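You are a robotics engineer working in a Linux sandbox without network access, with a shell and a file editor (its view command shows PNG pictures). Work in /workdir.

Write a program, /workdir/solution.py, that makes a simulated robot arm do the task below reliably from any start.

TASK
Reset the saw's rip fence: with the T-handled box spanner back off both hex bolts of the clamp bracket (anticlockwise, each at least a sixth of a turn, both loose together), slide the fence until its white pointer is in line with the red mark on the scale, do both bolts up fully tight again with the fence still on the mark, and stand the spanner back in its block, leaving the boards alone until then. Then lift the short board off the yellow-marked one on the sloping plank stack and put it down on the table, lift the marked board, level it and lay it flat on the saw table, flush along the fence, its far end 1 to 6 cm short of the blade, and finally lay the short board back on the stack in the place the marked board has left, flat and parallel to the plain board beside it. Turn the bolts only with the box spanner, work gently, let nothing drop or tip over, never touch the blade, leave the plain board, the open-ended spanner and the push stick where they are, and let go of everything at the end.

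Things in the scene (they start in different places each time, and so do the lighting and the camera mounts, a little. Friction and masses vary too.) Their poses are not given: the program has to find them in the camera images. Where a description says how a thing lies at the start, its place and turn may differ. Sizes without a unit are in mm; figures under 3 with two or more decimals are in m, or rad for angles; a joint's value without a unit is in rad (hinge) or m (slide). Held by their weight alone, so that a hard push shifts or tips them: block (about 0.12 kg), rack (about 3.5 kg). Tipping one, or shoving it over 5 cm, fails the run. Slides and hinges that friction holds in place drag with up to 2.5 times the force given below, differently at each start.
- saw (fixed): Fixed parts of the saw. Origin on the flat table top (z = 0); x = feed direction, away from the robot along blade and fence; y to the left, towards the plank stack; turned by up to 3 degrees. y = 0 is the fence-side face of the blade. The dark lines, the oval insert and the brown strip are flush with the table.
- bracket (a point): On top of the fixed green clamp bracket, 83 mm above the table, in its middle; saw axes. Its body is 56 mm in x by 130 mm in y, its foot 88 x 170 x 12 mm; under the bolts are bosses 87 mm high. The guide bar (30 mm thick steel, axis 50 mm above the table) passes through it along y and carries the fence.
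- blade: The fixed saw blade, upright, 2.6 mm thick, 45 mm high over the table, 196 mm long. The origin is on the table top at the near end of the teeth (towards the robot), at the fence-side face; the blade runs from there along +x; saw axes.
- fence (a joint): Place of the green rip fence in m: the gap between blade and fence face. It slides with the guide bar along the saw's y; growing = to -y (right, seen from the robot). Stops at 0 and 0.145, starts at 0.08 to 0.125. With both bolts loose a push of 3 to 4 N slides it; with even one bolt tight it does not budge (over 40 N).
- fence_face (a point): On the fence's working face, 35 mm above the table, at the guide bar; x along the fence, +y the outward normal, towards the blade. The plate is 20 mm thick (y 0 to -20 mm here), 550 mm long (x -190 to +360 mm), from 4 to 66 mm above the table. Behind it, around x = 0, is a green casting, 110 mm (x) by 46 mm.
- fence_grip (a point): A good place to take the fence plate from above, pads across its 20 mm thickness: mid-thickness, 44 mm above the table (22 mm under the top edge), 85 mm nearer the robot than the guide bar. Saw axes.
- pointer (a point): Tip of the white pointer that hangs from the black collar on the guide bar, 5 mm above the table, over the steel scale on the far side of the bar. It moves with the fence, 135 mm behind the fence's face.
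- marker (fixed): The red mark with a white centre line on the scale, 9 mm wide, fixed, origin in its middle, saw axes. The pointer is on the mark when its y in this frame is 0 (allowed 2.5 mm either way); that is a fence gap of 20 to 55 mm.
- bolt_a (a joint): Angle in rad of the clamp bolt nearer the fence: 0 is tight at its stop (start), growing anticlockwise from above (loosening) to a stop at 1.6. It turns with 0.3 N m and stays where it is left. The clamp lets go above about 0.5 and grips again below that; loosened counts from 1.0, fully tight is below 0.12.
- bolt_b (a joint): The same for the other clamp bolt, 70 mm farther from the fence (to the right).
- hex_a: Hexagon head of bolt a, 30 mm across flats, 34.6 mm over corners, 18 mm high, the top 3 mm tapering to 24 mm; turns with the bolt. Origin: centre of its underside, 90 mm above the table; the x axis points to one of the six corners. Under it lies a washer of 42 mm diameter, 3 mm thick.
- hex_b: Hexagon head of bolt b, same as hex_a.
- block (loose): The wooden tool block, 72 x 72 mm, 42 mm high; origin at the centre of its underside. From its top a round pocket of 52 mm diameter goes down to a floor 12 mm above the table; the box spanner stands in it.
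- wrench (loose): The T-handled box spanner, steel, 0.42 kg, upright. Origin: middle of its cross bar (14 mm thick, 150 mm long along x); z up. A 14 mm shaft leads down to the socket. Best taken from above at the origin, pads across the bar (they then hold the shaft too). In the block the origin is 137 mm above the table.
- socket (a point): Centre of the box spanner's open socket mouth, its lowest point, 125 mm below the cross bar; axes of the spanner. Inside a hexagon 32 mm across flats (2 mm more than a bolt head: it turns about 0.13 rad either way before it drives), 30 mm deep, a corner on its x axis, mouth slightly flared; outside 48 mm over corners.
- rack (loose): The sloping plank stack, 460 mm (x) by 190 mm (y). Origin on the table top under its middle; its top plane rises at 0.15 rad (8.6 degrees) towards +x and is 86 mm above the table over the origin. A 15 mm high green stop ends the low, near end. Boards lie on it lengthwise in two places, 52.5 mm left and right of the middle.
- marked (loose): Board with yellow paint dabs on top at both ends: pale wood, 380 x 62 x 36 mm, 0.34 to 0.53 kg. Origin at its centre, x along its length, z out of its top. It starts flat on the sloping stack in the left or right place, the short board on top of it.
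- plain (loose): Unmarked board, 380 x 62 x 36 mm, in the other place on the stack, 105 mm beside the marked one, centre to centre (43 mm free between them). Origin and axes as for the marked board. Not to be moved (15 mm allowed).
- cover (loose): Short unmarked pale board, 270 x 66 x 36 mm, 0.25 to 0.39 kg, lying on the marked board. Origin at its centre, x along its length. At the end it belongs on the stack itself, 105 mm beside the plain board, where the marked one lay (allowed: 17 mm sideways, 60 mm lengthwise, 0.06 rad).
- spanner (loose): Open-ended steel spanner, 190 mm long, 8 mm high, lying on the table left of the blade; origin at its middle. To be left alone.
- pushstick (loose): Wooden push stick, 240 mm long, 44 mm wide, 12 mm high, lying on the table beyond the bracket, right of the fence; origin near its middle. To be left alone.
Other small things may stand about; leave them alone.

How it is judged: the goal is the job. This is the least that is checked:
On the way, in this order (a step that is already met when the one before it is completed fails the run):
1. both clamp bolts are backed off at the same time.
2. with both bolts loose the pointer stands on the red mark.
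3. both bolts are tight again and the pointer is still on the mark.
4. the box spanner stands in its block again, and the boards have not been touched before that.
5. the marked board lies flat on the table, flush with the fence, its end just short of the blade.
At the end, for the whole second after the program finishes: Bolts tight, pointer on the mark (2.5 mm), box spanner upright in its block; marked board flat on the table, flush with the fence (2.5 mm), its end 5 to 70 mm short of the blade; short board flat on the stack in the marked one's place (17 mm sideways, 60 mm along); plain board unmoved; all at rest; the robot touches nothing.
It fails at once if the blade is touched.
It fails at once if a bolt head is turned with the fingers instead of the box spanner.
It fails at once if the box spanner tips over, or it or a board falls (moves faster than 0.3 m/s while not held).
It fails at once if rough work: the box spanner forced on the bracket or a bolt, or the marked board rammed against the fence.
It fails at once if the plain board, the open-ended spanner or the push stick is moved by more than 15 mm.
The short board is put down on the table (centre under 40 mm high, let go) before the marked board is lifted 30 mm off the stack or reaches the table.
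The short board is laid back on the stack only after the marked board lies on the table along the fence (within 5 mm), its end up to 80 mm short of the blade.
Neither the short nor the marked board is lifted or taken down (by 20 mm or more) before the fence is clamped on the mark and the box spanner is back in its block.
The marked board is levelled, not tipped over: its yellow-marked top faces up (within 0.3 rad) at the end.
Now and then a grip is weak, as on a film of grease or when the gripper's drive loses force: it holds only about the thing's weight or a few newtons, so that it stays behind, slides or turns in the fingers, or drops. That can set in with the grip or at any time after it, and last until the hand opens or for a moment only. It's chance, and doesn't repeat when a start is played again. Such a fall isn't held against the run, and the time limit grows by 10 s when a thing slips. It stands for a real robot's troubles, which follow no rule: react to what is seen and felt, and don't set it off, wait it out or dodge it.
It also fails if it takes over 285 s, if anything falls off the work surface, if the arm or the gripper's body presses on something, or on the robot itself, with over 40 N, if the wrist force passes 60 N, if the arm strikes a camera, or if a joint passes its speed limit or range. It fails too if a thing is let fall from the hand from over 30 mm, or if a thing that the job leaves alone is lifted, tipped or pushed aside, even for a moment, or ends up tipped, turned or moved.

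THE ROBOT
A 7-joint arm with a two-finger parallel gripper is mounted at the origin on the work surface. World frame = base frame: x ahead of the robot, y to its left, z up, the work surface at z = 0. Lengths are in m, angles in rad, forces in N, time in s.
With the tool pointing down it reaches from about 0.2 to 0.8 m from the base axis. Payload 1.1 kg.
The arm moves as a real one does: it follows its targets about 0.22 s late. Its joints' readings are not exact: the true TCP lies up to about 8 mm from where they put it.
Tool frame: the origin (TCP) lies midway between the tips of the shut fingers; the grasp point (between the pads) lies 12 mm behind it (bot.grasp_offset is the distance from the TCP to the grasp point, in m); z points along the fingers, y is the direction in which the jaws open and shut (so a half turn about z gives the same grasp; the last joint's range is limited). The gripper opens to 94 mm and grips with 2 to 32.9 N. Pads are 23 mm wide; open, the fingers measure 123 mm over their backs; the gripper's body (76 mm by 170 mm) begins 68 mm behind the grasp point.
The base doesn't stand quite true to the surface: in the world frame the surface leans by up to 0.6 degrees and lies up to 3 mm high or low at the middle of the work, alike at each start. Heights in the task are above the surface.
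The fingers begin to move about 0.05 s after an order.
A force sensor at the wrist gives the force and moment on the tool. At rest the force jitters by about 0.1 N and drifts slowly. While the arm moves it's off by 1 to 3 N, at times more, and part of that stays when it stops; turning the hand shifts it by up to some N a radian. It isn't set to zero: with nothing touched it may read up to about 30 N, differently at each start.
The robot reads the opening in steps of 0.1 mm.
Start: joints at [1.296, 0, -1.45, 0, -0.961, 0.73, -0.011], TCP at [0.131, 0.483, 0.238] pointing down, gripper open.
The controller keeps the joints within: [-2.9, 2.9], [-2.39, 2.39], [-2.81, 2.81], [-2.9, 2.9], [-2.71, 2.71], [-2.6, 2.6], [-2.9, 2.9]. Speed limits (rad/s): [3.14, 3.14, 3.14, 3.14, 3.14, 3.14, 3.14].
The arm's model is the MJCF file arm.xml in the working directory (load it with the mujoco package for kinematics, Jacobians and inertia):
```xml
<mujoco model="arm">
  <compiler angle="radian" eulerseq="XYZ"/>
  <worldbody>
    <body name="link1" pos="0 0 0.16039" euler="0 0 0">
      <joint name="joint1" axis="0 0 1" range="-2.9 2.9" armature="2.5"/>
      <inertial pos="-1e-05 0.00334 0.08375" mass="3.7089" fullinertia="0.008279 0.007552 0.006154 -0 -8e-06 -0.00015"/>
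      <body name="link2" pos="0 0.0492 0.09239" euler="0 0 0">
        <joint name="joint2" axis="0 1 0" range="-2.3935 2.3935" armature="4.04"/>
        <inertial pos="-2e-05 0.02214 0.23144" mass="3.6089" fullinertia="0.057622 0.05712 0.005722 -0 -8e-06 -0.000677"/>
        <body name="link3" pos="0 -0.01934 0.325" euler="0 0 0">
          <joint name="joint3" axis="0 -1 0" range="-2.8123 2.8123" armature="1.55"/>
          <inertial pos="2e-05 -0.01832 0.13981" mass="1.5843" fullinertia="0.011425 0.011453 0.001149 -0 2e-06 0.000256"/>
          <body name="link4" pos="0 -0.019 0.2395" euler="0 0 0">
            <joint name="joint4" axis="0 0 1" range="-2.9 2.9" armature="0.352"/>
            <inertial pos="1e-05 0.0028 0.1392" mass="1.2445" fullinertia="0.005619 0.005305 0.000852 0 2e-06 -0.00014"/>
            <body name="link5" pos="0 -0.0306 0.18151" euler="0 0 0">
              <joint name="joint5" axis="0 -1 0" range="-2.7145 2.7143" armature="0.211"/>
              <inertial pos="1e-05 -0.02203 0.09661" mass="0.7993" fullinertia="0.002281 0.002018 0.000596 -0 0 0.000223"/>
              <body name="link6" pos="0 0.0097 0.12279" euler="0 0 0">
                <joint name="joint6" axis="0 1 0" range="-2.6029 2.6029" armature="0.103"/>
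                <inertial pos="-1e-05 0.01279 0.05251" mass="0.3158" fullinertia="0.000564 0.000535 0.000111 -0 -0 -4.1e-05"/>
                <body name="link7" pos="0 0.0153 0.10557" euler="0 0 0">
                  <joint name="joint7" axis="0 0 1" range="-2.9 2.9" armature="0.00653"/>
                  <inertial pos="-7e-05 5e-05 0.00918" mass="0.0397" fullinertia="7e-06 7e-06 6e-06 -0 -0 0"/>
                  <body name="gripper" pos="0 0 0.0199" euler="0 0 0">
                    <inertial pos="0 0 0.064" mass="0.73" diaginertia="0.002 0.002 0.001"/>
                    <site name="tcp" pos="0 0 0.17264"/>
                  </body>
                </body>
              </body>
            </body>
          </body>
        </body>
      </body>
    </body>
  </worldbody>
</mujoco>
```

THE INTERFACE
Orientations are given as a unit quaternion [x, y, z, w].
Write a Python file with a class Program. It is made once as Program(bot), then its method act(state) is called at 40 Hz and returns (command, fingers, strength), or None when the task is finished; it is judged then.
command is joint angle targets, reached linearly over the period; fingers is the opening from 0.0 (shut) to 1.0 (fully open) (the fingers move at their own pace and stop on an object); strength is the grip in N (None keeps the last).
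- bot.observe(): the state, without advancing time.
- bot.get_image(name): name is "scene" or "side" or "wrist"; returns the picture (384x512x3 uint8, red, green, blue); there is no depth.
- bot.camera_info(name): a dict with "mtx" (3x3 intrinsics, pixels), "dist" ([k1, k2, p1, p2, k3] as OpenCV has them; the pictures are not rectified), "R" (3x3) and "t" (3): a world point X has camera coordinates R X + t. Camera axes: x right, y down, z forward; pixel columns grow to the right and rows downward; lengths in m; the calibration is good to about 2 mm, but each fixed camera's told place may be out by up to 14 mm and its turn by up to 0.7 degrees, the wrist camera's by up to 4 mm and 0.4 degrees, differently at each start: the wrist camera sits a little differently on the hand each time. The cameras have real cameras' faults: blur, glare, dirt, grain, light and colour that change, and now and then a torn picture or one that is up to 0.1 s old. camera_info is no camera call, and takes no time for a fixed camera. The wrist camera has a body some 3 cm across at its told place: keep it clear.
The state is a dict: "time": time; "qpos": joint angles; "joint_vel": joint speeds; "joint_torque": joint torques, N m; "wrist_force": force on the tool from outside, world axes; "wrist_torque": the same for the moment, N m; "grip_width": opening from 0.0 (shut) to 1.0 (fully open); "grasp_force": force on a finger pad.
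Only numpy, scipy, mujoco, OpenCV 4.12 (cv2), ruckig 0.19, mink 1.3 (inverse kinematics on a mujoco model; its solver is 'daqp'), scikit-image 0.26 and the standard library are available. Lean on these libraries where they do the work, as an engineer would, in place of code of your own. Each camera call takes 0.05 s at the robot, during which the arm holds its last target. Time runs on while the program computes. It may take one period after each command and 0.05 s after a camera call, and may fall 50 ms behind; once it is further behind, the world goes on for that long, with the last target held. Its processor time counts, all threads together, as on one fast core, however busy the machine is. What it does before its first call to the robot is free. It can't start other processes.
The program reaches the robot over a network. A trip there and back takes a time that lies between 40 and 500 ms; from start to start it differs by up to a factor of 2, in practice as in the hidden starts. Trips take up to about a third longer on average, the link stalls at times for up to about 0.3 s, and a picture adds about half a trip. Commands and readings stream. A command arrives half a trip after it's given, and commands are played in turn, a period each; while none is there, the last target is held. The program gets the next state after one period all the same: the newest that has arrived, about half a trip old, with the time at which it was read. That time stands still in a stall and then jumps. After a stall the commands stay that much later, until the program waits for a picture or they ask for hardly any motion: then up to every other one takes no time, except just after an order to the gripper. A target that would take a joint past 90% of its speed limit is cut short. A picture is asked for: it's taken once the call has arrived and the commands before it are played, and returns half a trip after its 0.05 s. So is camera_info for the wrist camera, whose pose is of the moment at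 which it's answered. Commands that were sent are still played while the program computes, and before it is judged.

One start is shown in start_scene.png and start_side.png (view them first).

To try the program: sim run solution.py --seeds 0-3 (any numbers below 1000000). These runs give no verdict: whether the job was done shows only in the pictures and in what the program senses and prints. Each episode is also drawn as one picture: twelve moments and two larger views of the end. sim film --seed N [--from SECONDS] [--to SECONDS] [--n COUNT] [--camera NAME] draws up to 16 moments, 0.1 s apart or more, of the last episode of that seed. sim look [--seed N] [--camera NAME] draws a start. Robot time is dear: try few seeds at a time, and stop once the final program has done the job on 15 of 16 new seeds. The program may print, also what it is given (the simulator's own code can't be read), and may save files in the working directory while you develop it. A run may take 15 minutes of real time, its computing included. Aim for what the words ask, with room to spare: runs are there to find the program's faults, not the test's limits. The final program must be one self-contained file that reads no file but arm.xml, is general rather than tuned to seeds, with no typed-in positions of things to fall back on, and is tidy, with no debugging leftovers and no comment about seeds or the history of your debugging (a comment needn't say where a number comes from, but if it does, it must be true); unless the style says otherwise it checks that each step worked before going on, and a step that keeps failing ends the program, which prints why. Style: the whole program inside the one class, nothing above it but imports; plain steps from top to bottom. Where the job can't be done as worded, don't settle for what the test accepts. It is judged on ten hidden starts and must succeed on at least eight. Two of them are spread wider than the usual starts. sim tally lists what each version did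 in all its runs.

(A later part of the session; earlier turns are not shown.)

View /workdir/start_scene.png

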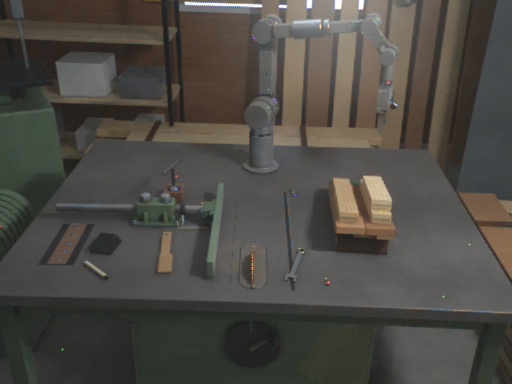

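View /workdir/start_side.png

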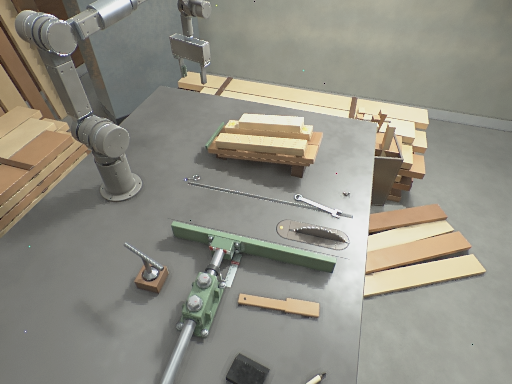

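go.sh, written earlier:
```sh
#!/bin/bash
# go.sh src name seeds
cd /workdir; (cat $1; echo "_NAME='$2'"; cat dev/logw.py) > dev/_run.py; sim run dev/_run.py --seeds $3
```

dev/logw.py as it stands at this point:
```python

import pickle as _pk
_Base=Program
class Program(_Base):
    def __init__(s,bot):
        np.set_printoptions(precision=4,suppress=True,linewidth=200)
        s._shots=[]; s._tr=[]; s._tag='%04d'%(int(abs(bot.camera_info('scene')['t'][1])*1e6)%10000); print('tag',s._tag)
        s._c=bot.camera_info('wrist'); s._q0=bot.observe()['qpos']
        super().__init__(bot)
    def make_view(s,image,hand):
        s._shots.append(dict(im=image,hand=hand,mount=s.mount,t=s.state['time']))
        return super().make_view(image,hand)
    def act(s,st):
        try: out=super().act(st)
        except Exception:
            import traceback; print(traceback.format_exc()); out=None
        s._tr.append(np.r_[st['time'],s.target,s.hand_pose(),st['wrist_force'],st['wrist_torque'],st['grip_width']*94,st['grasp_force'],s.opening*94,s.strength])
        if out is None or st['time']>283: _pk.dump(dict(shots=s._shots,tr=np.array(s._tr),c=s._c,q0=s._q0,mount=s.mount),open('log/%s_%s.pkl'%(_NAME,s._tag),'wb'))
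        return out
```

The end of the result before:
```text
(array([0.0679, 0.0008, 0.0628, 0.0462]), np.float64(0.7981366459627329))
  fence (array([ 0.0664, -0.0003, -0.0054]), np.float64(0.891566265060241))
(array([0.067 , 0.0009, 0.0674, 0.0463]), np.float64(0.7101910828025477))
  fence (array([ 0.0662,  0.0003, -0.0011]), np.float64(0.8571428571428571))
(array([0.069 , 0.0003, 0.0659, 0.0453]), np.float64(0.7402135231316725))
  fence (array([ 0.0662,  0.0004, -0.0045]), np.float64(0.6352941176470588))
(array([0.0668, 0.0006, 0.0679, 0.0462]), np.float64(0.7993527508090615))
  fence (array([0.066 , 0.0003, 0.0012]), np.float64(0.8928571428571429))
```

```bash
cd /workdir; cat > solution.py <<'E'
import itertools

import cv2
import mink
import mujoco
import numpy as np
import ruckig
from scipy.ndimage import gaussian_filter1d
from scipy.optimize import least_squares
from scipy.spatial.transform import Rotation


class Program:
    """Resets the rip fence and lays the marked board along it.

    Every step is a generator that yields once per control period. A pose is (x, y, z, yaw, pitch, roll).
    The hand's frame lies at the grasp point with z up, x towards the wrist camera and y along the jaws' travel.
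    The saw's frame lies on the table under the middle of the bracket.
    """

    PERIOD = 0.025
    STROKE = 0.094
    FIRM = 32.9
    TRIES = 4
    CLEAR_ROWS = 232            # the gripper hides the wrist picture below this row
    BOLT_Y = (0.035, -0.035)
    BAR = 0.014
    BAR_IN_BLOCK = 0.137
    BAR_ON_BOLT = 0.215
    BAR_CARRIED = 0.260
    LOOSE = 1.3                 # how far a bolt is backed off
    PLAY = 0.19                 # the hand turns this far before the bolt follows
    POINTER_TO_FACE = 0.135
    SLOPE = 0.15
    SHORT = (0.270, 0.066)
    LONG = (0.380, 0.062)
    HALF = 0.018                # half a board's thickness
    BOARD_GRIP = 0.002          # the grasp point's height over a board's centre

    class Failed(Exception):
        """A step can't be done, which ends the program."""

    class Slipped(Exception):
        """The thing in the fingers is no longer held as it was taken."""

    def __init__(self, bot):
        cv2.setNumThreads(1)
        self.bot = bot
        model = mujoco.MjModel.from_xml_path("arm.xml")
        self.arm = mink.Configuration(model)
        self.probe = mink.Configuration(model)
        self.reach = mink.FrameTask("tcp", "site", 1.0, 0.5, lm_damping=1e-4)
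        self.posture = mink.PostureTask(model, 0.003 * np.array([0, 0, 0, 0, 1, 1, 0]))
        self.limits = [mink.ConfigurationLimit(model)]
        self.hand_to_tcp = np.diag([-1.0, 1.0, -1.0, 1.0])
        self.hand_to_tcp[2, 3] = -bot.grasp_offset

        self.state = bot.observe()
        self.arm.update(self.state["qpos"])
        self.posture.set_target(self.state["qpos"])
        self.target = self.pose(self.hand())
        self.opening, self.strength = 1.0, self.FIRM
        self.held_width = None

        info = bot.camera_info("wrist")
        self.mtx, self.dist = np.array(info["mtx"]), np.array(info["dist"])
        world_to_camera = np.eye(4)
        world_to_camera[:3, :3], world_to_camera[:3, 3] = info["R"], info["t"]
        self.mount = np.linalg.inv(world_to_camera @ self.hand())
        self.steps = self.job()

    def act(self, state):
        self.state = state
        try:
            next(self.steps)
        except StopIteration:
            return None
        except self.Failed as reason:
            self.say(f"STOPPED: {reason}")
            return None
        return self.arm.q.copy(), self.opening, self.strength

    def say(self, text):
        print(f"{self.state['time']:5.1f} s  {text}")

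    # ------------------------------------------------------------------ the job

    def job(self):
        yield from self.survey()
        yield from self.measure_bolts()
        yield from self.measure_block()

        yield from self.with_spanner(self.loosen, 0)
        yield from self.with_spanner(self.loosen, 1)
        yield from self.with_spanner(self.leave_on, 1)
        yield from self.set_fence()
        yield from self.clamp_and_stow()

        yield from self.measure_blade()
        yield from self.measure_stack()
        yield from self.move_board(self.short, self.free_spot())
        yield from self.move_board(self.marked, self.beside_fence(0.026))
        yield from self.push_flush()
        yield from self.move_board(self.short, self.vacated)
        self.say("done")

    def attempts(self, what):
        """Counts the tries at a step and ends the program when they run out."""
        yield from range(self.TRIES)
        raise self.Failed(f"could not {what}")

    # ------------------------------------------------------------------ finding the saw

    def survey(self):
        """Look over the table from high up and find the bracket, the block and the stack roughly."""
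        def bracket(x, y):
            bolts = np.hypot(x, np.abs(y) - self.BOLT_Y[0])
            return (np.abs(x) < 0.03) & (np.abs(y) < 0.065) & (bolts > 0.023), bolts < 0.018

        def block(x, y):
            square, pocket = np.maximum(np.abs(x), np.abs(y)), np.hypot(x, y)
            return (square < 0.035) & (pocket > 0.028), (pocket < 0.02) | (np.abs(square - 0.046) < 0.004)

        def stop(x, y):
            return (np.abs(x) < 0.005) & (np.abs(y) < 0.09), (np.abs(np.abs(x) - 0.02) < 0.008) & (np.abs(y) < 0.09)

        def overview(bearing):
            yield from self.move((0.44 * np.cos(bearing), 0.44 * np.sin(bearing), 0.53, bearing, -0.3), speed=0.5)
            return (yield from self.look())

        for attempt in self.attempts("find the plank stack"):
            self.overview = yield from overview(0.7 + 0.15 * attempt * (-1) ** attempt)
            score, found = self.match([self.overview], "is_green", self.frame(0.4, 0.4, 0.066), (0.25, 0.3),
                                      stop, 0.1, np.arange(-0.4, 0.41, 0.04), 0.003)
            self.deck = found @ self.frame(0.232, 0, 0.02, 0, -self.SLOPE)
            if score > 0.2:
                break

        for attempt in self.attempts("find the bracket and the block"):
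            view = yield from overview(-0.55 + 0.1 * attempt * (-1) ** attempt)
            green, found = self.match([view], "is_green", self.frame(0.5, -0.3, 0.09), (0.25, 0.3),
                                      bracket, 0.075, np.arange(-0.12, 0.13, 0.04), 0.002)
            self.saw = found @ self.frame(z=-0.09)
            wood, found = self.match([view], "is_wood", self.frame(0.45, -0.3, 0.042), (0.3, 0.35),
                                     block, 0.07, np.arange(0, 1.57, 0.13), 0.003)
            self.block = found @ self.frame(z=-0.042)
            self.say(f"survey {score:.2f} {green:.2f} {wood:.2f}")
            if green > 0.3 and wood > 0.35:
                break

    def measure_bolts(self):
        """See the bolts from four sides: that fixes both their place and the camera's seat on the hand."""
        told = self.mount
        bolt = np.vstack([self.ring(0.021, 0.087), self.ring(0.021, 0.090), self.ring(0.0163, 0.105)])

        def outlines(x):
            return [(self.place(self.frame(*x[:4]), bolt + (0, y, 0)), "green", -1) for y in self.BOLT_Y]

        def mount(x):
            return told @ self.frame(*x[4:])

        for attempt in self.attempts("measure the bolts"):
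            middle = self.place(self.saw, (0, 0, 0.09))
            views = []
            for side, distance in enumerate((0.33, 0.27, 0.33, 0.27)):
                heading = self.bearing(middle) + 2.2 - side * np.pi / 2
                views.append((yield from self.look_at(middle, heading, distance + 0.02 * attempt)))
            x, agreed = self.fit(views, outlines, np.r_[self.pose(self.saw)[:4], np.zeros(6)],
                                 [0.01, 0.01, 0.01, 0.05] + [0.0025] * 3 + [0.004] * 3, (12, 7, 4, 2.5, 2), mount)
            self.saw, self.mount = self.frame(*x[:4]), mount(x)
            ticks = [self.tick_direction(views, bolt) for bolt in (0, 1)]
            self.say(f"bolts {np.round(x, 4)} {agreed:.2f} {ticks}")
            if agreed > 0.7 and None not in ticks:
                break
        self.tight_tick = ticks
        self.turned = [0.0, 0.0]

    def measure_block(self):
        """Find the block exactly, and the direction of the cross bar of the spanner that stands in it."""
        for attempt in self.attempts("measure the spanner's block"):
            top = self.place(self.block, (0, 0, 0.042))
            views = []
            for turn in (-2.2, -0.7):
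                views.append((yield from self.look_at(top, self.bearing(top) + turn + 0.3 * attempt, 0.34)))
            if not self.fit_block(views):
                continue
            self.seat = "block"
            self.bar_yaw = self.bar_direction(views, self.seat_point("block"))
            if self.bar_yaw is not None:
                break

    def measure_blade(self):
        """Find the blade's near end by the brass screw of its insert, which lies 35 mm before the teeth."""
        def screw(x, y):
            return np.hypot(x, y) < 0.005, np.abs(np.hypot(x, y) - 0.012) < 0.003

        front = self.saw @ self.frame(0.16, self.face_y + 0.04)
        for attempt in self.attempts("find the blade"):
            view = yield from self.look_at(front[:3, 3], 0.3 * attempt, 0.36, 0.02)
            score, found = self.match([view], "yellow", front, (0.06, 0.03), screw, 0.016, [0], 0.001)
            self.blade_x = self.relative(self.saw, found)[0] + 0.035
            self.say(f"blade {score:.1f} {self.blade_x:.3f}")
            if score > 12:
                break

    # ------------------------------------------------------------------ the spanner

    def seat_point(self, seat):
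        """Where the middle of the cross bar is when the spanner stands in the block or on bolt 0 or 1."""
        if seat == "block":
            return self.place(self.block, (0, 0, self.BAR_IN_BLOCK))
        return self.place(self.saw, (0, self.BOLT_Y[seat], self.BAR_ON_BOLT))

    def with_spanner(self, step, seat):
        """Do a step with the spanner in the hand and on a seat, taking it anew if it slips."""
        for _ in self.attempts("keep hold of the box spanner"):
            try:
                if self.held_width is None:
                    yield from self.take_spanner()
                if self.seat != seat:
                    yield from self.carry_spanner(seat)
                return (yield from step(seat))
            except self.Slipped as how:
                self.say(f"the box spanner slipped: {how}")
                yield from self.find_spanner()

    def take_spanner(self):
        point = self.seat_point(self.seat)
        room = (-1.7, 0.0) if self.seat != "block" and self.turned[self.seat] > 0.5 else (0.0, 0.0)
        yaw = self.nearest_yaw(self.bar_yaw, np.pi, point, room)
        self.opening = 0.05 / self.STROKE
        yield from self.travel((*point[:2], point[2] + 0.04, yaw), point[2] + 0.04)
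        if (yield from self.approach((*point[:2], point[2] - 0.002, yaw), 0.05, 12)):
            raise self.Slipped("the fingers met something on the way down")
        self.bar_yaw = yaw
        yield from self.grip(self.BAR)

    def carry_spanner(self, seat):
        """Lift the spanner off its seat and lower its socket over a bolt or into the block."""
        point = self.seat_point(seat)
        height = self.saw[2, 3] + self.BAR_CARRIED
        depth, yaw = 0.030, self.target[3]
        if seat != "block":
            corner = self.pose(self.saw)[3] + self.tight_tick[seat] + self.turned[seat]
            room = (-1.8, 0.0) if self.turned[seat] > 0.5 else (0.0, 1.7)
            depth, yaw = 0.018, self.nearest_yaw(corner, np.pi / 3, point, room)

        yield from self.shift(z=self.seat_point(self.seat)[2] + 0.035 - self.target[2], speed=0.06)
        yield from self.shift(z=height - self.target[2], speed=0.2)
        yield from self.move((*point[:2], height, yaw), speed=0.25)
        entry = point[2] + depth + 0.005
        search = [(0, 0)] + [radius * np.array([np.cos(a), np.sin(a)])
                             for radius in (0.003, 0.006) for a in np.arange(6) * 5 * np.pi / 3]
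        for offset in search:
            place = point[:2] + offset
            yield from self.move((*place, entry, yaw), speed=0.12)
            touched = yield from self.approach((*place, point[2] + 0.0005, yaw), 0.011, 3)
            above = self.hand()[2, 3] - point[2]
            self.say(f"seat {seat} touched {touched} above {above * 1e3:.1f}")
            if not touched or above < depth - 0.007:
                self.seat, self.bar_yaw = seat, yaw
                if seat != "block":
                    self.tight_yaw = yaw - self.turned[seat]
                return
            yield from self.shift(z=entry + 0.003 - self.target[2], speed=0.05)
        raise self.Failed("the spanner's socket would not go in")

    def loosen(self, bolt):
        goal = self.target[3] + self.wrap(self.tight_yaw - self.target[3] + 0.7, np.pi) - 0.7 + self.LOOSE + self.PLAY
        yield from self.settle()
        idle = yield from self.feel()
        yield from self.shift(yaw=goal - self.target[3], turn=0.8)
        yield from self.wait(0.2)
        torque = (yield from self.feel())[5] - idle[5]
        yield from self.shift(yaw=-0.14)
        self.bar_yaw, self.turned[bolt] = self.target[3], self.LOOSE
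        self.say(f"bolt {'ab'[bolt]} backed off with {-torque:.2f} N m")

    def tighten(self, bolt):
        tight = self.target[3] + self.wrap(self.tight_yaw - self.target[3] + 0.7, np.pi) - 0.7
        yield from self.settle()
        idle = yield from self.feel()
        yield from self.shift(yaw=min(tight - self.PLAY + 0.15 - self.target[3], 0), turn=0.8)
        running = (yield from self.feel())[5]
        yield from self.shift(yaw=tight - self.PLAY - 0.13 - self.target[3], turn=0.2,
                              stop=lambda: self.state["wrist_torque"][2] > running + 0.4)
        yield from self.wait(0.2)
        torque = (yield from self.feel())[5] - idle[5]
        yield from self.shift(yaw=tight - 0.06 - self.target[3])
        self.bar_yaw, self.turned[bolt] = self.target[3], 0.0
        self.say(f"bolt {'ab'[bolt]} done up with {torque:.2f} N m")

    def leave_on(self, seat):
        """Lower the spanner until its seat carries it, let go and rise clear."""
        yield from self.approach(self.target - (0, 0, 0.010, 0, 0, 0), 0.006, 2)
        yield from self.release(0.05)
        yield from self.shift(z=0.045, speed=0.15)

    def find_spanner(self):
        """After a slip: let go, and see on which seat the spanner stands."""
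        yield from self.release(0.05)
        yield from self.shift(z=max(self.saw[2, 3] + 0.29 - self.target[2], 0), speed=0.15)
        for seat in sorted(("block", 0, 1), key=lambda seat: seat != self.seat):
            point = self.seat_point(seat)
            view = yield from self.look_at(point, self.nearest_yaw(self.target[3], 1e-3, point), 0.29)
            if seat == "block":
                self.fit_block([view])
            self.bar_yaw = self.bar_direction([view], self.seat_point(seat))
            if self.bar_yaw is not None:
                self.seat = seat
                return
        raise self.Failed("the box spanner has fallen")

    def clamp_and_stow(self):
        """Do both bolts up, stand the spanner in its block, and check the result by eye."""
        slack = [1, 0]
        for _ in self.attempts("do both bolts up fully"):
            for bolt in slack:
                yield from self.with_spanner(self.tighten, bolt)
            yield from self.with_spanner(self.leave_on, "block")
            for attempt in self.attempts("see the bolts and the scale"):
                view = yield from self.look_at(self.place(self.saw, (0, 0.07, 0)), 0.25 * attempt, 0.36, 0.03)
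                ticks = [self.tick_direction([view], bolt) for bolt in (0, 1)]
                reading = self.read_scale(view, self.mark_y - 0.012, self.mark_y + 0.012)
                if reading and None not in ticks:
                    break
            self.turned = self.wrap(np.subtract(ticks, self.tight_tick))
            miss = reading[1] - reading[0]
            self.say(f"bolts at {self.turned.round(2)} rad, pointer {miss * 1e3:+.1f} mm from the mark")
            if abs(miss) > 0.0025:
                raise self.Failed("the fence has left the mark")
            slack = [bolt for bolt in (1, 0) if self.turned[bolt] > 0.1]
            if not slack:
                break

    # ------------------------------------------------------------------ the fence

    def set_fence(self):
        """Slide the fence by the distance between pointer and mark until none is left."""
        window, camera_y = (0.086, 0.150), 0.15
        for _ in self.attempts("set the fence on the mark"):
            for attempt in self.attempts("read the scale"):
                point = self.place(self.saw, (0.05, camera_y, 0))
                view = yield from self.look_at(point, 0.2 * attempt, 0.33, 0.01)
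                reading = self.read_scale(view, *window)
                if reading:
                    break
            self.mark_y, pointer_y = reading
            self.face_y = pointer_y + self.POINTER_TO_FACE
            self.say(f"pointer {(pointer_y - self.mark_y) * 1e3:+.1f} mm from the mark, tick {self.tick_direction([view], 0)}")
            if abs(pointer_y - self.mark_y) < 0.0011:
                break
            try:
                yield from self.slide_fence(self.mark_y - pointer_y)
            except self.Slipped as how:
                self.say(f"the fence slipped: {how}")
            yield from self.release(0.04)
            yield from self.shift(z=0.06, speed=0.2)
            window, camera_y = (min(pointer_y, self.mark_y) - 0.008, self.mark_y + 0.012), self.mark_y

    def slide_fence(self, distance):
        """Take the fence plate just beyond the guide bar, where the block is never in the way, and slide it."""
        grasp = self.pose(self.saw @ self.frame(0.088, self.face_y - 0.010, 0.048))
        across = self.saw[:3, 1]
        self.opening = 0.045 / self.STROKE
        yield from self.move(grasp + (0, 0, 0.05, 0, 0, 0))
        if (yield from self.approach(grasp, 0.06, 12)):
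            raise self.Slipped("the fingers met something on the way down")
        yield from self.grip(0.020)
        idle = yield from self.feel(0.1)
        goal = grasp[:3] + distance * across
        for speed in (0.04, 0.01, 0.01):
            left = (goal - self.hand()[:3, 3]) @ across if speed < 0.04 else distance
            if abs(left) < 0.0003:
                break
            if (yield from self.shift(*left * across, speed=speed,
                                      stop=lambda: abs((self.state["wrist_force"] - idle[:3]) @ across) > 22)):
                raise self.Failed("the fence does not slide")
            yield from self.settle()

    # ------------------------------------------------------------------ the boards

    def measure_stack(self):
        """Fit the whole stack, with the short board on the left and on the right, and keep the better fit."""
        def boards(x, side):
            deck = self.frame(*x[:4], -self.SLOPE)
            return [deck @ self.frame(x[4], side * 0.0525, 3 * self.HALF), deck @ self.frame(0, side * 0.0525, self.HALF),
                    deck @ self.frame(0, -side * 0.0525, self.HALF), deck]

        def outlines(x, side):
            *frames, deck = boards(x, side)
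            bodies = [body for frame, size in zip(frames, (self.SHORT, self.LONG, self.LONG))
                      for body in self.board_outlines(frame, size)]
            return bodies + [(self.place(deck, self.box(0.46, 0.19, 0)), "wood", 1)]

        def dabs(x, y):
            ends = np.abs(x) - 0.162
            return np.hypot(ends, y) < 0.012, (np.abs(ends) < 0.015) & (np.abs(np.abs(y) - 0.024) < 0.004)

        for attempt in self.attempts("measure the plank stack"):
            middle, yaw = self.place(self.deck, (0, 0, 0.036)), self.pose(self.deck)[3]
            views = []
            for side in (-1, 1):
                views.append((yield from self.look_at(middle, yaw + side * (1.57 - 0.15 * attempt), 0.43, 0.065)))
            score, found = self.match(views, "yellow", self.deck @ self.frame(z=0.036), (0.03, 0.09),
                                      dabs, 0.185, np.arange(-0.08, 0.081, 0.01), 0.002)
            side = np.sign(self.relative(self.deck, found)[1])
            guesses = (self.deck, found @ self.frame(0, -side * 0.0525, -0.036))
            x, agreed = max((self.fit(views, lambda x: outlines(x, side), np.r_[self.pose(guess)[:4], 0],
                                      (0.01, 0.01, 0.005, 0.03, 0.008), (12, 7, 4, 2.5, 2)) for guess in guesses),
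                            key=lambda fit: fit[1])
            self.say(f"stack {score:.1f} {side} {np.round(x, 4)} {agreed:.2f}")
            if score > 8 and agreed > 0.65:
                break
        short, self.vacated, self.plain, self.deck = boards(x, side)
        self.short = {"name": "short board", "size": self.SHORT, "at": short, "sure": True}
        self.marked = {"name": "marked board", "size": self.LONG, "at": self.vacated, "sure": False}
        self.stack_views = views

    def table_height(self, point):
        """The table's height as the arm finds it, between what was measured at the saw and at the stack."""
        saw, stack = self.saw[:3, 3], self.deck[:3, 3] - (0, 0, 0.086)
        line = (stack - saw)[:2]
        return saw[2] + (stack - saw)[2] * ((point[:2] - saw[:2]) @ line) / (line @ line)

    def beside_fence(self, gap):
        """The marked board's frame on the saw table, its far end 35 mm short of the blade."""
        frame = self.saw @ self.frame(self.blade_x - 0.035 - self.LONG[0] / 2, self.face_y + gap + self.LONG[1] / 2)
        frame[2, 3] = self.table_height(frame[:3, 3]) + self.HALF
        return frame

    def free_spot(self):
        """A bare piece of table within reach for the short board, clear of the stack and the marked board's way."""
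        step = 0.003
        ground = self.frame(*self.deck[:2, 3], self.table_height(self.deck[:3, 3]), self.pose(self.deck)[3])
        xs, ys = np.arange(-0.7, 0.3, step), np.arange(-0.4, 0.45, step)
        plans = np.array([self.plan(view, "clutter", ground, xs, ys) for view in [self.overview] + self.stack_views])
        clutter = np.nan_to_num(np.fmin.reduce(plans), nan=1.0)
        footprint = np.ones((round((self.SHORT[0] + 0.04) / step), round(0.14 / step)), np.uint8)
        clutter = cv2.dilate(clutter, footprint, borderValue=1.0)
        x, y = np.meshgrid(xs, ys, indexing="ij")
        world = self.place(ground, np.stack([x, y, 0 * x], -1))
        radius = np.hypot(world[..., 0], world[..., 1])
        from_fence = (world - self.saw[:3, 3]) @ self.saw[:3, 1] - self.face_y
        allowed = ((np.abs(y) > 0.205) | (x < -0.40)) & (from_fence > 0.19) & (radius > 0.35) & (radius < 0.72)
        way = np.linalg.norm(world - self.short["at"][:3, 3], axis=-1)
        cost = np.where(allowed, np.maximum(clutter, 0.05) + 0.05 * way + 0.05 * radius, np.inf)
        best = np.unravel_index(cost.argmin(), cost.shape)
        self.say(f"spot {world[best].round(3)} clutter {clutter[best]:.3f}")
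        if clutter[best] > 0.15:
            raise self.Failed("no free place on the table for the short board")
        return ground @ self.frame(x[best], y[best], self.HALF)

    def move_board(self, board, goal):
        """Bring a board to a goal frame; after a slip, find it and take it again."""
        for _ in self.attempts(f"move the {board['name']}"):
            if not board["sure"]:
                yield from self.locate(board)
            off = self.relative(goal, board["at"])
            if np.all(np.abs(off[:4]) < (0.015, 0.008, 0.008, 0.03)):
                self.say(f"the {board['name']} is in place: {off[:4].round(4)}")
                return
            board["sure"] = False
            try:
                yield from self.take_board(board)
                yield from self.carry_board(board, goal)
                yield from self.release(board["size"][1] + 0.008)
            except self.Slipped as how:
                self.say(f"the {board['name']} slipped: {how}")
                yield from self.release(board["size"][1] + 0.02)
            yield from self.shift(z=0.07, speed=0.15)

    def take_board(self, board):
        grasp = board["at"] @ self.frame(z=self.BOARD_GRIP)
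        above = self.pose(grasp @ self.frame(z=0.05))
        self.opening = (board["size"][1] + 0.022) / self.STROKE
        yield from self.travel(above, self.deck[2, 3] + 0.14)
        if (yield from self.approach(self.pose(grasp), 0.05, 12)):
            raise self.Slipped("the fingers met something on the way down")
        yield from self.grip(board["size"][1])

    def carry_board(self, board, goal):
        """Lift the board over the plain one, carry it across, level it on the way down and set it down by feel."""
        height = max(self.deck[2, 3] + 0.080, self.target[2] + 0.03)
        grasp = self.pose(goal @ self.frame(z=self.BOARD_GRIP))
        yield from self.shift(z=height - self.target[2], speed=0.12)
        self.say(f"in hand {(yield from self.in_hand(board))}")
        yield from self.move((*grasp[:2], height, grasp[3], -self.SLOPE), speed=0.25)
        yield from self.move(grasp + (0, 0, 0.03, 0, 0, 0), speed=0.15)
        self.say(f"in hand {(yield from self.in_hand(board))}")
        yield from self.move(grasp + (0, 0, 0.007, 0, 0, 0), speed=0.05)
        touched = yield from self.approach(grasp - (0, 0, 0.012, 0, 0, 0), 0.006, 4)
        self.say(f"down {touched} {(self.hand()[2, 3] - grasp[2]) * 1e3:.1f}")
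        board["at"] = goal

    def in_hand(self, board):
        view = yield from self.look()
        x, agreed = self.fit([view], lambda x: self.board_outlines(
            view["hand"] @ self.frame(0, x[0], x[1] - self.BOARD_GRIP, x[2], x[3]), board["size"]),
            np.zeros(4), (0.002, 0.005, 0.01, 0.1), (20, 10, 5, 2.5))
        return x.round(4), agreed

    def locate(self, board):
        """Look at a board where it is thought to lie and correct its frame."""
        def outlines(x):
            return self.board_outlines(board["at"] @ self.frame(*x), board["size"])

        for attempt in self.attempts(f"find the {board['name']}"):
            top = self.place(board["at"], (0, 0, self.HALF))
            heading = self.nearest_yaw(self.pose(board["at"])[3] + np.pi / 2 + 0.2 * attempt, np.pi, top)
            view = yield from self.look_at(top, heading, 0.36, 0.02)
            x, agreed = self.fit([view], outlines, np.zeros(4), (0.01, 0.005, 0.002, 0.03), (12, 7, 4, 2.5, 2))
            self.say(f"locate {x.round(4)} {agreed:.2f}")
            if agreed > 0.6:
                board["at"], board["sure"] = board["at"] @ self.frame(*x), True
                return view

    def push_flush(self):
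        """Push the marked board against the fence with the sides of the open fingers."""
        board, across = self.marked, self.saw[:3, 1]
        for _ in self.attempts("push the marked board flush with the fence"):
            along, y = self.relative(self.saw, board["at"])[:2]
            start = self.pose(self.saw @ self.frame(along, y + self.LONG[1] / 2 + 0.022, 0, -np.pi / 2))
            start[2] = board["at"][2, 3] + 0.004
            gap = y - self.LONG[1] / 2 - self.face_y
            self.opening = 0.8
            yield from self.move(start + (0, 0, 0.06, 0, 0, 0))
            if (yield from self.approach(start, 0.06, 12)):
                raise self.Failed("there is no room beside the marked board")
            yield from self.shift(*-(gap + 0.005) * across, speed=0.025)
            touched = yield from self.approach(self.target - np.r_[0.02 * across, 0, 0, 0], 0.005, 5)
            self.say(f"pushed {touched} {(self.relative(self.saw, self.hand())[1] - self.face_y - 0.062) * 1e3:.1f}")
            yield from self.shift(*0.012 * across, speed=0.05)
            yield from self.shift(z=0.06, speed=0.2)

            board["at"] = self.beside_fence(0)
            view = yield from self.locate(board)
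            x, agreed = self.fit([view], lambda x: [(self.place(
                self.saw @ self.frame(0, self.face_y - 0.01 + x[0], 0, x[1]), self.box(0.55, 0.02, 0.066) + (0.085, 0, 0)), "rgb", 0)],
                np.zeros(2), (0.002, 0.005), (4, 2.5, 2))
            off = self.relative(self.saw @ self.frame(0, self.face_y + x[0], 0, x[1]), board["at"])
            gap = off[1] - self.LONG[1] / 2 + abs(off[3]) * self.LONG[0] / 2
            short = self.blade_x - off[0] - self.LONG[0] / 2
            self.say(f"marked board {gap * 1e3:.1f} mm from the fence, {short * 1e3:.0f} mm short of the blade {x} {agreed} {off}")
            if gap < 0.002:
                break

    # ------------------------------------------------------------------ arm and gripper

    def hand(self):
        """The hand's frame by the latest joint readings."""
        self.probe.update(self.state["qpos"])
        return self.probe.get_transform_frame_to_world("tcp", "site").as_matrix() @ np.linalg.inv(self.hand_to_tcp)

    def width(self):
        return self.state["grip_width"] * self.STROKE

    def tick(self):
        """Let one period pass, watching the grip."""
        yield
        if self.held_width is not None and abs(self.width() - self.held_width) > 0.003:
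            raise self.Slipped(f"the fingers went from {self.held_width * 1e3:.0f} to {self.width() * 1e3:.0f} mm")

    def wait(self, seconds):
        for _ in range(round(seconds / self.PERIOD)):
            yield from self.tick()

    def steer(self, pose):
        self.target = np.array(pose, float)
        self.reach.set_target(mink.SE3.from_matrix(self.frame(*pose) @ self.hand_to_tcp))
        for _ in range(2):
            velocity = mink.solve_ik(self.arm, [self.reach, self.posture], self.PERIOD, "daqp", 1e-6, limits=self.limits)
            self.arm.integrate_inplace(velocity, self.PERIOD)

    def move(self, goal, speed=0.4, turn=1.8, stop=lambda: False):
        """Move the hand in a straight line; tells whether stop() cut the move short."""
        request, path = ruckig.InputParameter(6), ruckig.Trajectory(6)
        request.current_position = list(self.target)
        request.target_position = list(np.r_[goal, np.zeros(6 - len(goal))])
        request.max_velocity = [speed] * 3 + [turn, 0.6, 0.6]
        request.max_acceleration = [0.9] * 3 + [5.0, 2.0, 2.0]
        request.max_jerk = [6.0] * 3 + [30.0, 12.0, 12.0]
        request.synchronization = ruckig.Synchronization.Phase
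        ruckig.Ruckig(6).calculate(request, path)
        for time in np.arange(self.PERIOD, path.duration + self.PERIOD, self.PERIOD):
            if stop():
                return True
            self.steer(path.at_time(min(time, path.duration))[0])
            yield from self.tick()
        return False

    def shift(self, x=0.0, y=0.0, z=0.0, yaw=0.0, **how):
        return (yield from self.move(self.target + (x, y, z, yaw, 0, 0), **how))

    def travel(self, goal, height):
        """Move to a goal, staying above a height until the hand is over it."""
        if self.target[2] < height:
            yield from self.shift(z=height - self.target[2])
        yield from self.move(np.r_[goal[:2], max(goal[2], height), goal[3:]])
        yield from self.move(goal)

    def approach(self, goal, speed, force):
        """Move until a force opposes the hand, and hold it there; tells whether that happened."""
        yield from self.settle()
        idle = (yield from self.feel(0.1))[:3]
        back = self.target[:3] - goal[:3]
        back /= np.linalg.norm(back)

        def resisted():
            return (self.state["wrist_force"] - idle) @ back > force

        touched = yield from self.move(goal, speed, stop=resisted)
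        touched = touched or (yield from self.settle(stop=resisted))
        if touched:
            ahead = (self.hand()[:3, 3] - self.target[:3]) @ back
            self.steer(self.target + np.r_[min(max(ahead, 0), 0.006) * back, 0, 0, 0])
        return touched

    def settle(self, stop=lambda: False):
        """Wait until the arm has caught up with its target, or has stopped just short of it."""
        recent = []
        for _ in self.wait(1.5):
            yield
            if stop():
                return True
            recent.append(self.state["qpos"])
            if len(recent) > 3 and np.abs(np.array(recent[-3:]) - self.arm.q).max() < 0.001:
                break
            if len(recent) > 20 and np.ptp(recent[-8:], axis=0).max() < 0.0005:
                break
        return False

    def feel(self, seconds=0.2):
        """The wrist's mean force and moment."""
        readings = []
        for _ in self.wait(seconds):
            yield
            readings.append(np.r_[self.state["wrist_force"], self.state["wrist_torque"]])
        return np.mean(readings, 0)

    def grip(self, width):
        self.opening, self.strength = 0.0, self.FIRM
        widths = []
        for _ in self.wait(2.0):
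            yield
            widths.append(self.width())
            if len(widths) > 8 and self.state["grasp_force"] > 1 and np.ptp(widths[-6:]) < 0.0003:
                break
        if abs(self.width() - width) > 0.003:
            raise self.Slipped(f"the fingers closed to {self.width() * 1e3:.0f} mm")
        self.held_width = self.width()

    def release(self, width):
        self.held_width, self.opening = None, width / self.STROKE
        for _ in self.wait(2.0):
            yield
            if self.width() > width - 0.002:
                break

    def bearing(self, point):
        return np.arctan2(point[1], point[0])

    def nearest_yaw(self, yaw, period, point, room=(0.0, 0.0)):
        """The equivalent yaw nearest the hand's that leaves the last joint room to turn on, over a point."""
        low, high = self.bearing(point) + np.array([-2.75, 2.75]) - room
        wanted = np.clip(self.target[3], low + period / 2, high - period / 2)
        return wanted + self.wrap(yaw - wanted, period)

    # ------------------------------------------------------------------ seeing

    def look(self):
        yield from self.settle()
        image = self.bot.get_image("wrist")
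        self.state = self.bot.observe()
        return self.make_view(image, self.hand())

    def look_at(self, point, heading, distance, ahead=0.035):
        """Take a picture from a distance above a point, the camera a little ahead of it."""
        offset = self.place(self.frame(yaw=heading), self.mount[:3, 3] - (ahead, 0, distance))
        goal = np.r_[point - offset, heading]
        if self.target[2] < min(goal[2], 0.2) - 0.01:
            yield from self.shift(z=min(goal[2], 0.2) - self.target[2])
        yield from self.move(goal)
        return (yield from self.look())

    def make_view(self, image, hand):
        """A picture as colour cues, balanced so that the table is grey."""
        rgb = cv2.GaussianBlur(image.astype(np.float32), (0, 0), 0.7)
        grey = rgb[:self.CLEAR_ROWS:4, ::4].reshape(-1, 3) + 1
        grey = grey[(grey.max(1) < 250) & (grey[:, 0] < 1.25 * grey[:, 2])]
        if len(grey) > 100:
            rgb /= np.median(grey / grey.mean(1, keepdims=True), axis=0)
        r, g, b = cv2.split(rgb)
        light = (r + g + b) / 3
        view = {"hand": hand, "rgb": rgb, "light": light,
                "green": g - np.maximum(r, b), "red": r - np.maximum(g, b), "wood": r - b, "yellow": g - b}
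        for cue, full in (("green", 0.12), ("wood", 0.25), ("red", 0.4)):
            view["is_" + cue] = np.clip(view[cue] / (light + 15) / full * 1.4 - 0.4, 0, 1)
        detail = cv2.GaussianBlur(light, (0, 0), 1.2) - cv2.GaussianBlur(light, (0, 0), 4)
        view["clutter"] = np.maximum(np.abs(detail) / (light + 15), cv2.blur(view["is_wood"], (7, 7)) - 0.5)
        return view

    def project(self, view, points, mount=None):
        camera = view["hand"] @ (self.mount if mount is None else mount)
        local = (points - camera[:3, 3]) @ camera[:3, :3]
        flat = local[..., :2] / np.maximum(local[..., 2:], 1e-3)
        r2 = np.minimum((flat ** 2).sum(-1, keepdims=True), 1.0)
        return flat * (1 + self.dist[0] * r2 + self.dist[1] * r2 ** 2) * self.mtx.diagonal()[:2] + self.mtx[:2, 2]

    def in_sight(self, pixels):
        return ((pixels > 3) & (pixels < (508, self.CLEAR_ROWS))).all(-1)

    def plan(self, view, cue, frame, xs, ys):
        """A cue on a frame's x-y plane, rows along x; NaN where the camera doesn't see."""
        grid = np.stack(np.meshgrid(xs, ys, [0.0], indexing="ij"), -1)[:, :, 0]
        pixels = self.project(view, self.place(frame, grid)).astype(np.float32)
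        values = cv2.remap(view[cue], pixels, None, cv2.INTER_LINEAR)
        values[~self.in_sight(pixels)] = np.nan
        return values

    def match(self, views, cue, frame, span, pattern, size, yaws, step):
        """Score and frame of the best place on a plane for pattern(x, y) -> (cue present, cue absent)."""
        xs, ys = (np.arange(-reach - size, reach + size + step, step) for reach in span)
        plans = np.array([self.plan(view, cue, frame, xs, ys) for view in views])
        seen = np.isfinite(plans).sum(0)
        image = (np.nansum(plans, 0) / np.maximum(seen, 1)).astype(np.float32)
        image[seen == 0] = 0.2 if cue.startswith("is_") or not seen.any() else np.median(image[seen > 0])
        half = int(size / step)
        x, y = np.mgrid[-half:half + 1, -half:half + 1] * step
        best = (-np.inf, None)
        for yaw in yaws:
            on, off = pattern(x * np.cos(yaw) + y * np.sin(yaw), y * np.cos(yaw) - x * np.sin(yaw))
            scores = cv2.matchTemplate(image, (on / on.sum() - off / off.sum()).astype(np.float32), cv2.TM_CCORR)
            _, score, _, (col, row) = cv2.minMaxLoc(scores)
            if score > best[0]:
                best = (score, frame @ self.frame(xs[row + half], ys[col + half], 0, yaw))
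        return best

    def find_edges(self, view, bodies, reach, mount):
        """Pair points on the outlines of convex bodies, listed front to back, with edges in a picture.

        A body is (corners, cue, sign): sign 1 or -1 says that the cue is higher or lower inside the outline,
        0 that any change counts. A body without a cue only hides those behind it.
        """
        found, nearer, start = [], [], 0
        for corners, cue, sign in bodies:
            pixels = self.project(view, corners, mount)
            hull = cv2.convexHull(pixels.astype(np.float32), returnPoints=False).ravel()
            after = np.roll(hull, -1)
            along = pixels[after] - pixels[hull]
            length = np.linalg.norm(along, axis=1) + 1e-9
            ends = np.cumsum(length)
            marks = np.arange(1.0, ends[-1], np.clip(ends[-1] / 150, 3, 8))
            side = np.searchsorted(ends, marks)
            share = 1 - (ends[side] - marks) / length[side]
            points = pixels[hull[side]] + share[:, None] * along[side]
            normals = along[side, ::-1] * (1, -1) / length[side, None]
            keep = self.in_sight(points) & bool(cue)
            for outline in nearer:
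                keep[keep] = [cv2.pointPolygonTest(outline, tuple(point), True) < -2.5 for point in points[keep]]
            nearer.append(pixels[hull].astype(np.float32))
            if keep.any():
                points, normals, side, share = points[keep], normals[keep], side[keep], share[keep]
                offsets = np.arange(-reach - 1.0, reach + 1.01, 0.25)
                lines = (points[:, None] + offsets[:, None] * normals[:, None]).astype(np.float32)
                profile = cv2.remap(view[cue], lines, None, cv2.INTER_CUBIC, borderMode=cv2.BORDER_REPLICATE)
                slope = 4 * gaussian_filter1d(profile, 2.0, axis=1, order=1, mode="nearest")
                slope = -sign * slope if sign else np.linalg.norm(slope, axis=2)
                peaks = np.zeros_like(slope)
                peaks[:, 1:-1] = slope[:, 1:-1] * (slope[:, 1:-1] >= np.maximum(slope[:, :-2], slope[:, 2:]))
                index = (peaks * np.exp(-0.5 * (offsets / reach) ** 2)).argmax(1)
                height = peaks[np.arange(len(index)), index]
                weight = np.clip(height / max(np.median(height), 1.5), 0, 1) * (height > 0.8)
                found.append((start + hull[side], start + after[side], share[:, None], normals,
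                              points + offsets[index, None] * normals, weight))
            start += len(corners)
        return [np.concatenate(column) for column in zip(*found)]

    def fit(self, views, model, guess, spread, reaches, mount=lambda x: None):
        """Fit the bodies model(x) to edges within shrinking reaches in pixels; gives x and the share that agrees."""
        guess, spread = np.array(guess, float), np.array(spread, float)
        scaled = np.zeros(len(guess) + 1)       # the first entry lets glare swell the outlines

        def misses(scaled):
            x = guess + spread * scaled[1:]
            corners = np.vstack([body[0] for body in model(x)])
            parts = []
            for view, (first, second, share, normals, points, _) in edges:
                pixels = self.project(view, corners, mount(x))
                parts.append(((pixels[first] * (1 - share) + pixels[second] * share - points) * normals).sum(1))
            return np.concatenate(parts) + 0.3 * scaled[0]

        def cost(scaled):
            miss, tolerance = misses(scaled), reach / 3
            return np.r_[weights * np.sign(miss) * tolerance * np.sqrt(np.log1p((miss / tolerance) ** 2)), scaled]

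        for reach in reaches:
            x = guess + spread * scaled[1:]
            edges = [(view, self.find_edges(view, model(x), reach, mount(x))) for view in views]
            edges = [(view, pairs) for view, pairs in edges if pairs]
            if not edges:
                return guess, 0.0
            weights = np.concatenate([pairs[-1] for _, pairs in edges])
            scaled = least_squares(cost, scaled, method="lm", max_nfev=5 * len(scaled), xtol=1e-3).x
        return guess + spread * scaled[1:], np.mean((np.abs(misses(scaled)) < 1.0) & (weights > 0.25))

    def board_outlines(self, frame, size):
        return [(self.place(frame, self.box(*size, self.HALF)), "rgb", 0),
                (self.place(frame, self.box(*size, self.HALF, -self.HALF)), None, 0)]

    def fit_block(self, views):
        guess = self.pose(self.block)[:4]
        guess[2] = self.saw[2, 3]
        x, agreed = self.fit(views, lambda x: [(self.place(self.frame(*x), self.box(0.072, 0.072, 0.042)), "wood", 1)],
                             guess, (0.005, 0.005, 0.001, 0.1), (9, 5, 2.5, 2))
        self.say(f"block {x.round(4)} {agreed:.2f}")
        if agreed > 0.55:
            self.block = self.frame(*x)
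        return agreed > 0.55

    def bar_direction(self, views, centre):
        """Yaw of the cross bar, which looks the same all along its length; None if it isn't there."""
        along, across = np.linspace(-0.07, 0.07, 48), np.arange(-0.010, 0.0101, 0.0005)
        yaws = np.arange(0, np.pi, 0.015)
        scores = []
        for yaw in yaws:
            plans = np.array([self.plan(view, "light", self.frame(*centre, yaw), along, across) for view in views])
            slopes = np.nan_to_num(np.gradient(plans, axis=2))
            scores.append(np.abs((np.sign(slopes) * np.sqrt(np.abs(slopes))).mean(1)).mean())
        self.say(f"bar {max(scores):.2f} {max(scores) / np.median(scores):.1f} {yaws[np.argmax(scores)]:.2f}")
        return yaws[np.argmax(scores)] if max(scores) > 4 * np.median(scores) else None

    def tick_direction(self, views, bolt):
        """Direction in saw axes of the red tick that points to a corner of a bolt's head; None if it isn't seen."""
        def tick(x, y):
            band = (x > 0.001) & (x < 0.011)
            return band * np.exp(-(y / 0.0012) ** 2), band & (np.abs(np.abs(y) - 0.004) < 0.001)

        top = self.saw @ self.frame(0, self.BOLT_Y[bolt], 0.108)
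        score, found = self.match(views, "red", top, (0.001, 0.001), tick, 0.013, np.arange(-3.14, 3.14, 0.02), 0.0004)
        return float(self.relative(self.saw, found)[3]) if score > 3 else None

    def read_scale(self, view, low, high):
        """The y in saw axes of the mark and of the pointer, which is sought between two values; None if unclear."""
        def mark(x, y):
            return (np.abs(x) < 0.009) & (np.abs(y) < 0.0045), (np.abs(x) < 0.009) & (np.abs(np.abs(y) - 0.007) < 0.0012)

        step = 0.00025
        red, found = self.match([view], "is_red", self.saw @ self.frame(0.050, 0.175, 0.002), (0.001, 0.04),
                                mark, 0.010, [0], step)
        ys = np.arange(low - 14 * step, high + 14 * step, step)
        strip = self.plan(view, "light", self.saw @ self.frame(z=0.006), np.linspace(0.028, 0.033, 8), ys)
        profile = gaussian_filter1d(np.nan_to_num(strip).mean(0), 2.0)
        ridge = profile[14:-14] - np.maximum(profile[:-28], profile[28:])
        peak = ridge.argmax()
        around = slice(max(peak - 6, 0) + 14, peak + 21)
        pointer = ys[around][profile[around].argmax()]
        self.say(f"scale {red:.2f} {ridge.max():.0f} {self.relative(self.saw, found)[1]:.4f} {pointer:.4f}")
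        return (self.relative(self.saw, found)[1], pointer) if red > 0.15 and ridge.max() > 10 else None

    # ------------------------------------------------------------------ geometry

    @staticmethod
    def frame(x=0.0, y=0.0, z=0.0, yaw=0.0, pitch=0.0, roll=0.0):
        frame = np.eye(4)
        frame[:3, :3], frame[:3, 3] = Rotation.from_euler("ZYX", (yaw, pitch, roll)).as_matrix(), (x, y, z)
        return frame

    @staticmethod
    def pose(frame):
        return np.r_[frame[:3, 3], Rotation.from_matrix(frame[:3, :3]).as_euler("ZYX")]

    def relative(self, base, frame):
        return self.pose(np.linalg.inv(base) @ frame)

    @staticmethod
    def place(frame, points):
        return np.asarray(points) @ frame[:3, :3].T + frame[:3, 3]

    @staticmethod
    def wrap(angle, period=2 * np.pi):
        return (angle + period / 2) % period - period / 2

    @staticmethod
    def box(length, width, *heights):
        return np.array(list(itertools.product((-length / 2, length / 2), (-width / 2, width / 2), heights)))

    @staticmethod
    def ring(radius, z):
        angles = np.arange(24) * np.pi / 12
        return np.c_[radius * np.cos(angles), radius * np.sin(angles), np.full(24, z)]
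E
sed -i 's/s.hand_pose()/s.pose(s.hand())/' dev/logw.py; dev/go.sh solution.py c 0-1
```

```text
seed 0: ran (162.96 s, 1.18 s of it while the program computed)
  peaks (forces smoothed over 0.04 s; joint_speed as a share of its limit): {'wrist_N': 28.34, 'joint_speed': 0.78}
  printed:
    tag 5394
      4.7 s  survey 0.54 0.64 0.45
     14.1 s  bolts [ 0.5099 -0.3213 -0.003  -0.0554 -0.0008 -0.0014 -0.0007  0.0005  0.0018  0.002 ] 0.98 [0.34000000000000297, -0.2599999999999975]
     18.6 s  block [ 0.3648 -0.2123 -0.0028  0.0667] 0.83
     18.6 s  bar 1.73 7.7 0.57
     29.1 s  seat 0 touched True above 1.9
     33.0 s  bolt a backed off with 0.30 N m
     38.4 s  seat 1 touched True above 1.7
     42.3 s  bolt b backed off with 0.29 N m
     47.3 s  scale 0.58 90 0.1925 0.1105
     47.3 s  pointer -82.0 mm from the mark, tick 1.6400000000000046
     58.2 s  scale 0.23 124 0.1918 0.1928
     58.2 s  pointer +1.0 mm from the mark, tick 1.6000000000000032
     68.1 s  bolt b done up with 0.84 N m
     73.8 s  seat 0 touched False above 0.8
     78.9 s  bolt a done up with 0.84 N m
     86.4 s  seat block touched False above 0.8
     91.2 s  scale 0.18 91 0.1930 0.1940
     91.2 s  bolts at [0.02 0.  ] rad, pointer +1.0 mm from the mark
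     93.8 s  blade 38.5 0.198
     99.2 s  stack 60.0 1.0 [ 0.52    0.3775  0.0809 -0.0822  0.01  ] 0.87
     99.2 s  spot [ 0.407  0.594 -0.005] clutter 0.009
    105.1 s  in hand (array([ 0.0001,  0.0035, -0.0011,  0.0079]), np.float64(1.0))
    108.0 s  in hand (array([-0.0001,  0.0031, -0.0004,  0.005 ]), np.float64(1.0))
    111.0 s  down True -1.0
    115.1 s  locate [ 0.0004  0.     -0.0004  0.0027] 1.00
    115.1 s  the short board is in place: [ 0.0004  0.     -0.0004  0.0027]
    117.0 s  locate [ 0.0001 -0.0009  0.0006  0.0006] 0.99
    123.1 s  in hand (array([-0.0003,  0.0027, -0.0003,  0.008 ]), np.float64(1.0))
    126.8 s  in hand (array([-0.0001,  0.003 , -0.0012,  0.0094]), np.float64(1.0))
    129.2 s  down True 1.3
    133.3 s  locate [-0.0002 -0.0003  0.0014  0.0001] 0.99
    133.3 s  the marked board is in place: [-0.0002 -0.0003  0.0014  0.0001]
    140.3 s  pushed True 10.7
    143.5 s  locate [ 0.0008 -0.0005  0.0026 -0.    ] 0.59
    145.2 s  locate [ 0.0008 -0.0005  0.0026  0.0001] 0.68
    145.2 s  marked board -0.4 mm from the fence, 34 mm short of the blade [-0.0001 -0.0001] 0.5660377358490566 [-0.0262  0.0306  0.0195  0.0002  0.      0.    ]
    152.8 s  in hand (array([-0.    ,  0.0032, -0.0016,  0.0055]), np.float64(1.0))
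    155.2 s  in hand (array([-0.0001,  0.0023, -0.0002,  0.0016]), np.float64(1.0))
    157.9 s  down True 1.1
    161.6 s  locate [ 0.0007  0.0007 -0.0002 -0.0011] 1.00
    161.6 s  the short board is in place: [ 0.0007  0.0007 -0.0002 -0.0011]
    161.6 s  done
seed 1: ran (94.65 s, 1.2 s of it while the program computed)
  peaks (forces smoothed over 0.04 s; joint_speed as a share of its limit): {'wrist_N': 26.97, 'joint_speed': 0.67}
  printed:
    tag 1079
      4.8 s  survey 0.62 0.89 0.78
     14.4 s  bolts [ 0.5066 -0.3125 -0.0031  0.0371  0.003  -0.0015 -0.0007 -0.0002  0.0003  0.0002] 0.96 [0.360000000000003, -0.2199999999999975]
     18.8 s  block [ 0.3748 -0.2326 -0.0034  1.5308] 0.82
     18.8 s  bar 1.66 9.0 2.59
     29.2 s  seat 0 touched False above 0.6
     32.6 s  bolt a backed off with 0.32 N m
     38.4 s  seat 1 touched False above 1.3
     41.9 s  bolt b backed off with 0.34 N m
     46.5 s  scale 0.88 69 0.1750 0.1105
     46.5 s  pointer -64.5 mm from the mark, tick 1.620000000000004
     56.9 s  scale 0.91 79 0.1748 0.1753
     56.9 s  pointer +0.5 mm from the mark, tick 1.620000000000004
     63.2 s  the box spanner slipped: the fingers closed to 0 mm
     66.2 s  bar 0.71 2.8 1.65
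     68.2 s  block [ 0.3687 -0.2266 -0.0028  1.6315] 0.44
     68.2 s  bar 1.30 7.4 0.15
     73.5 s  the box spanner slipped: the fingers closed to 0 mm
     76.7 s  block [ 0.3687 -0.227  -0.0027  1.6314] 0.43
     76.7 s  bar 1.39 8.1 0.12
     81.8 s  the box spanner slipped: the fingers closed to 0 mm
     85.0 s  block [ 0.369  -0.2271 -0.0029  1.6155] 0.42
     85.0 s  bar 1.29 7.2 0.12
     90.1 s  the box spanner slipped: the fingers closed to 0 mm
     93.2 s  block [ 0.3689 -0.227  -0.0028  1.6226] 0.43
     93.2 s  bar 1.29 7.4 0.12
     93.2 s  STOPPED: could not keep hold of the box spanner
seed 0 drawn, picture: /workdir/pics/film_18_0.png
seed 1 drawn, picture: /workdir/pics/film_18_1.png
2 run
```

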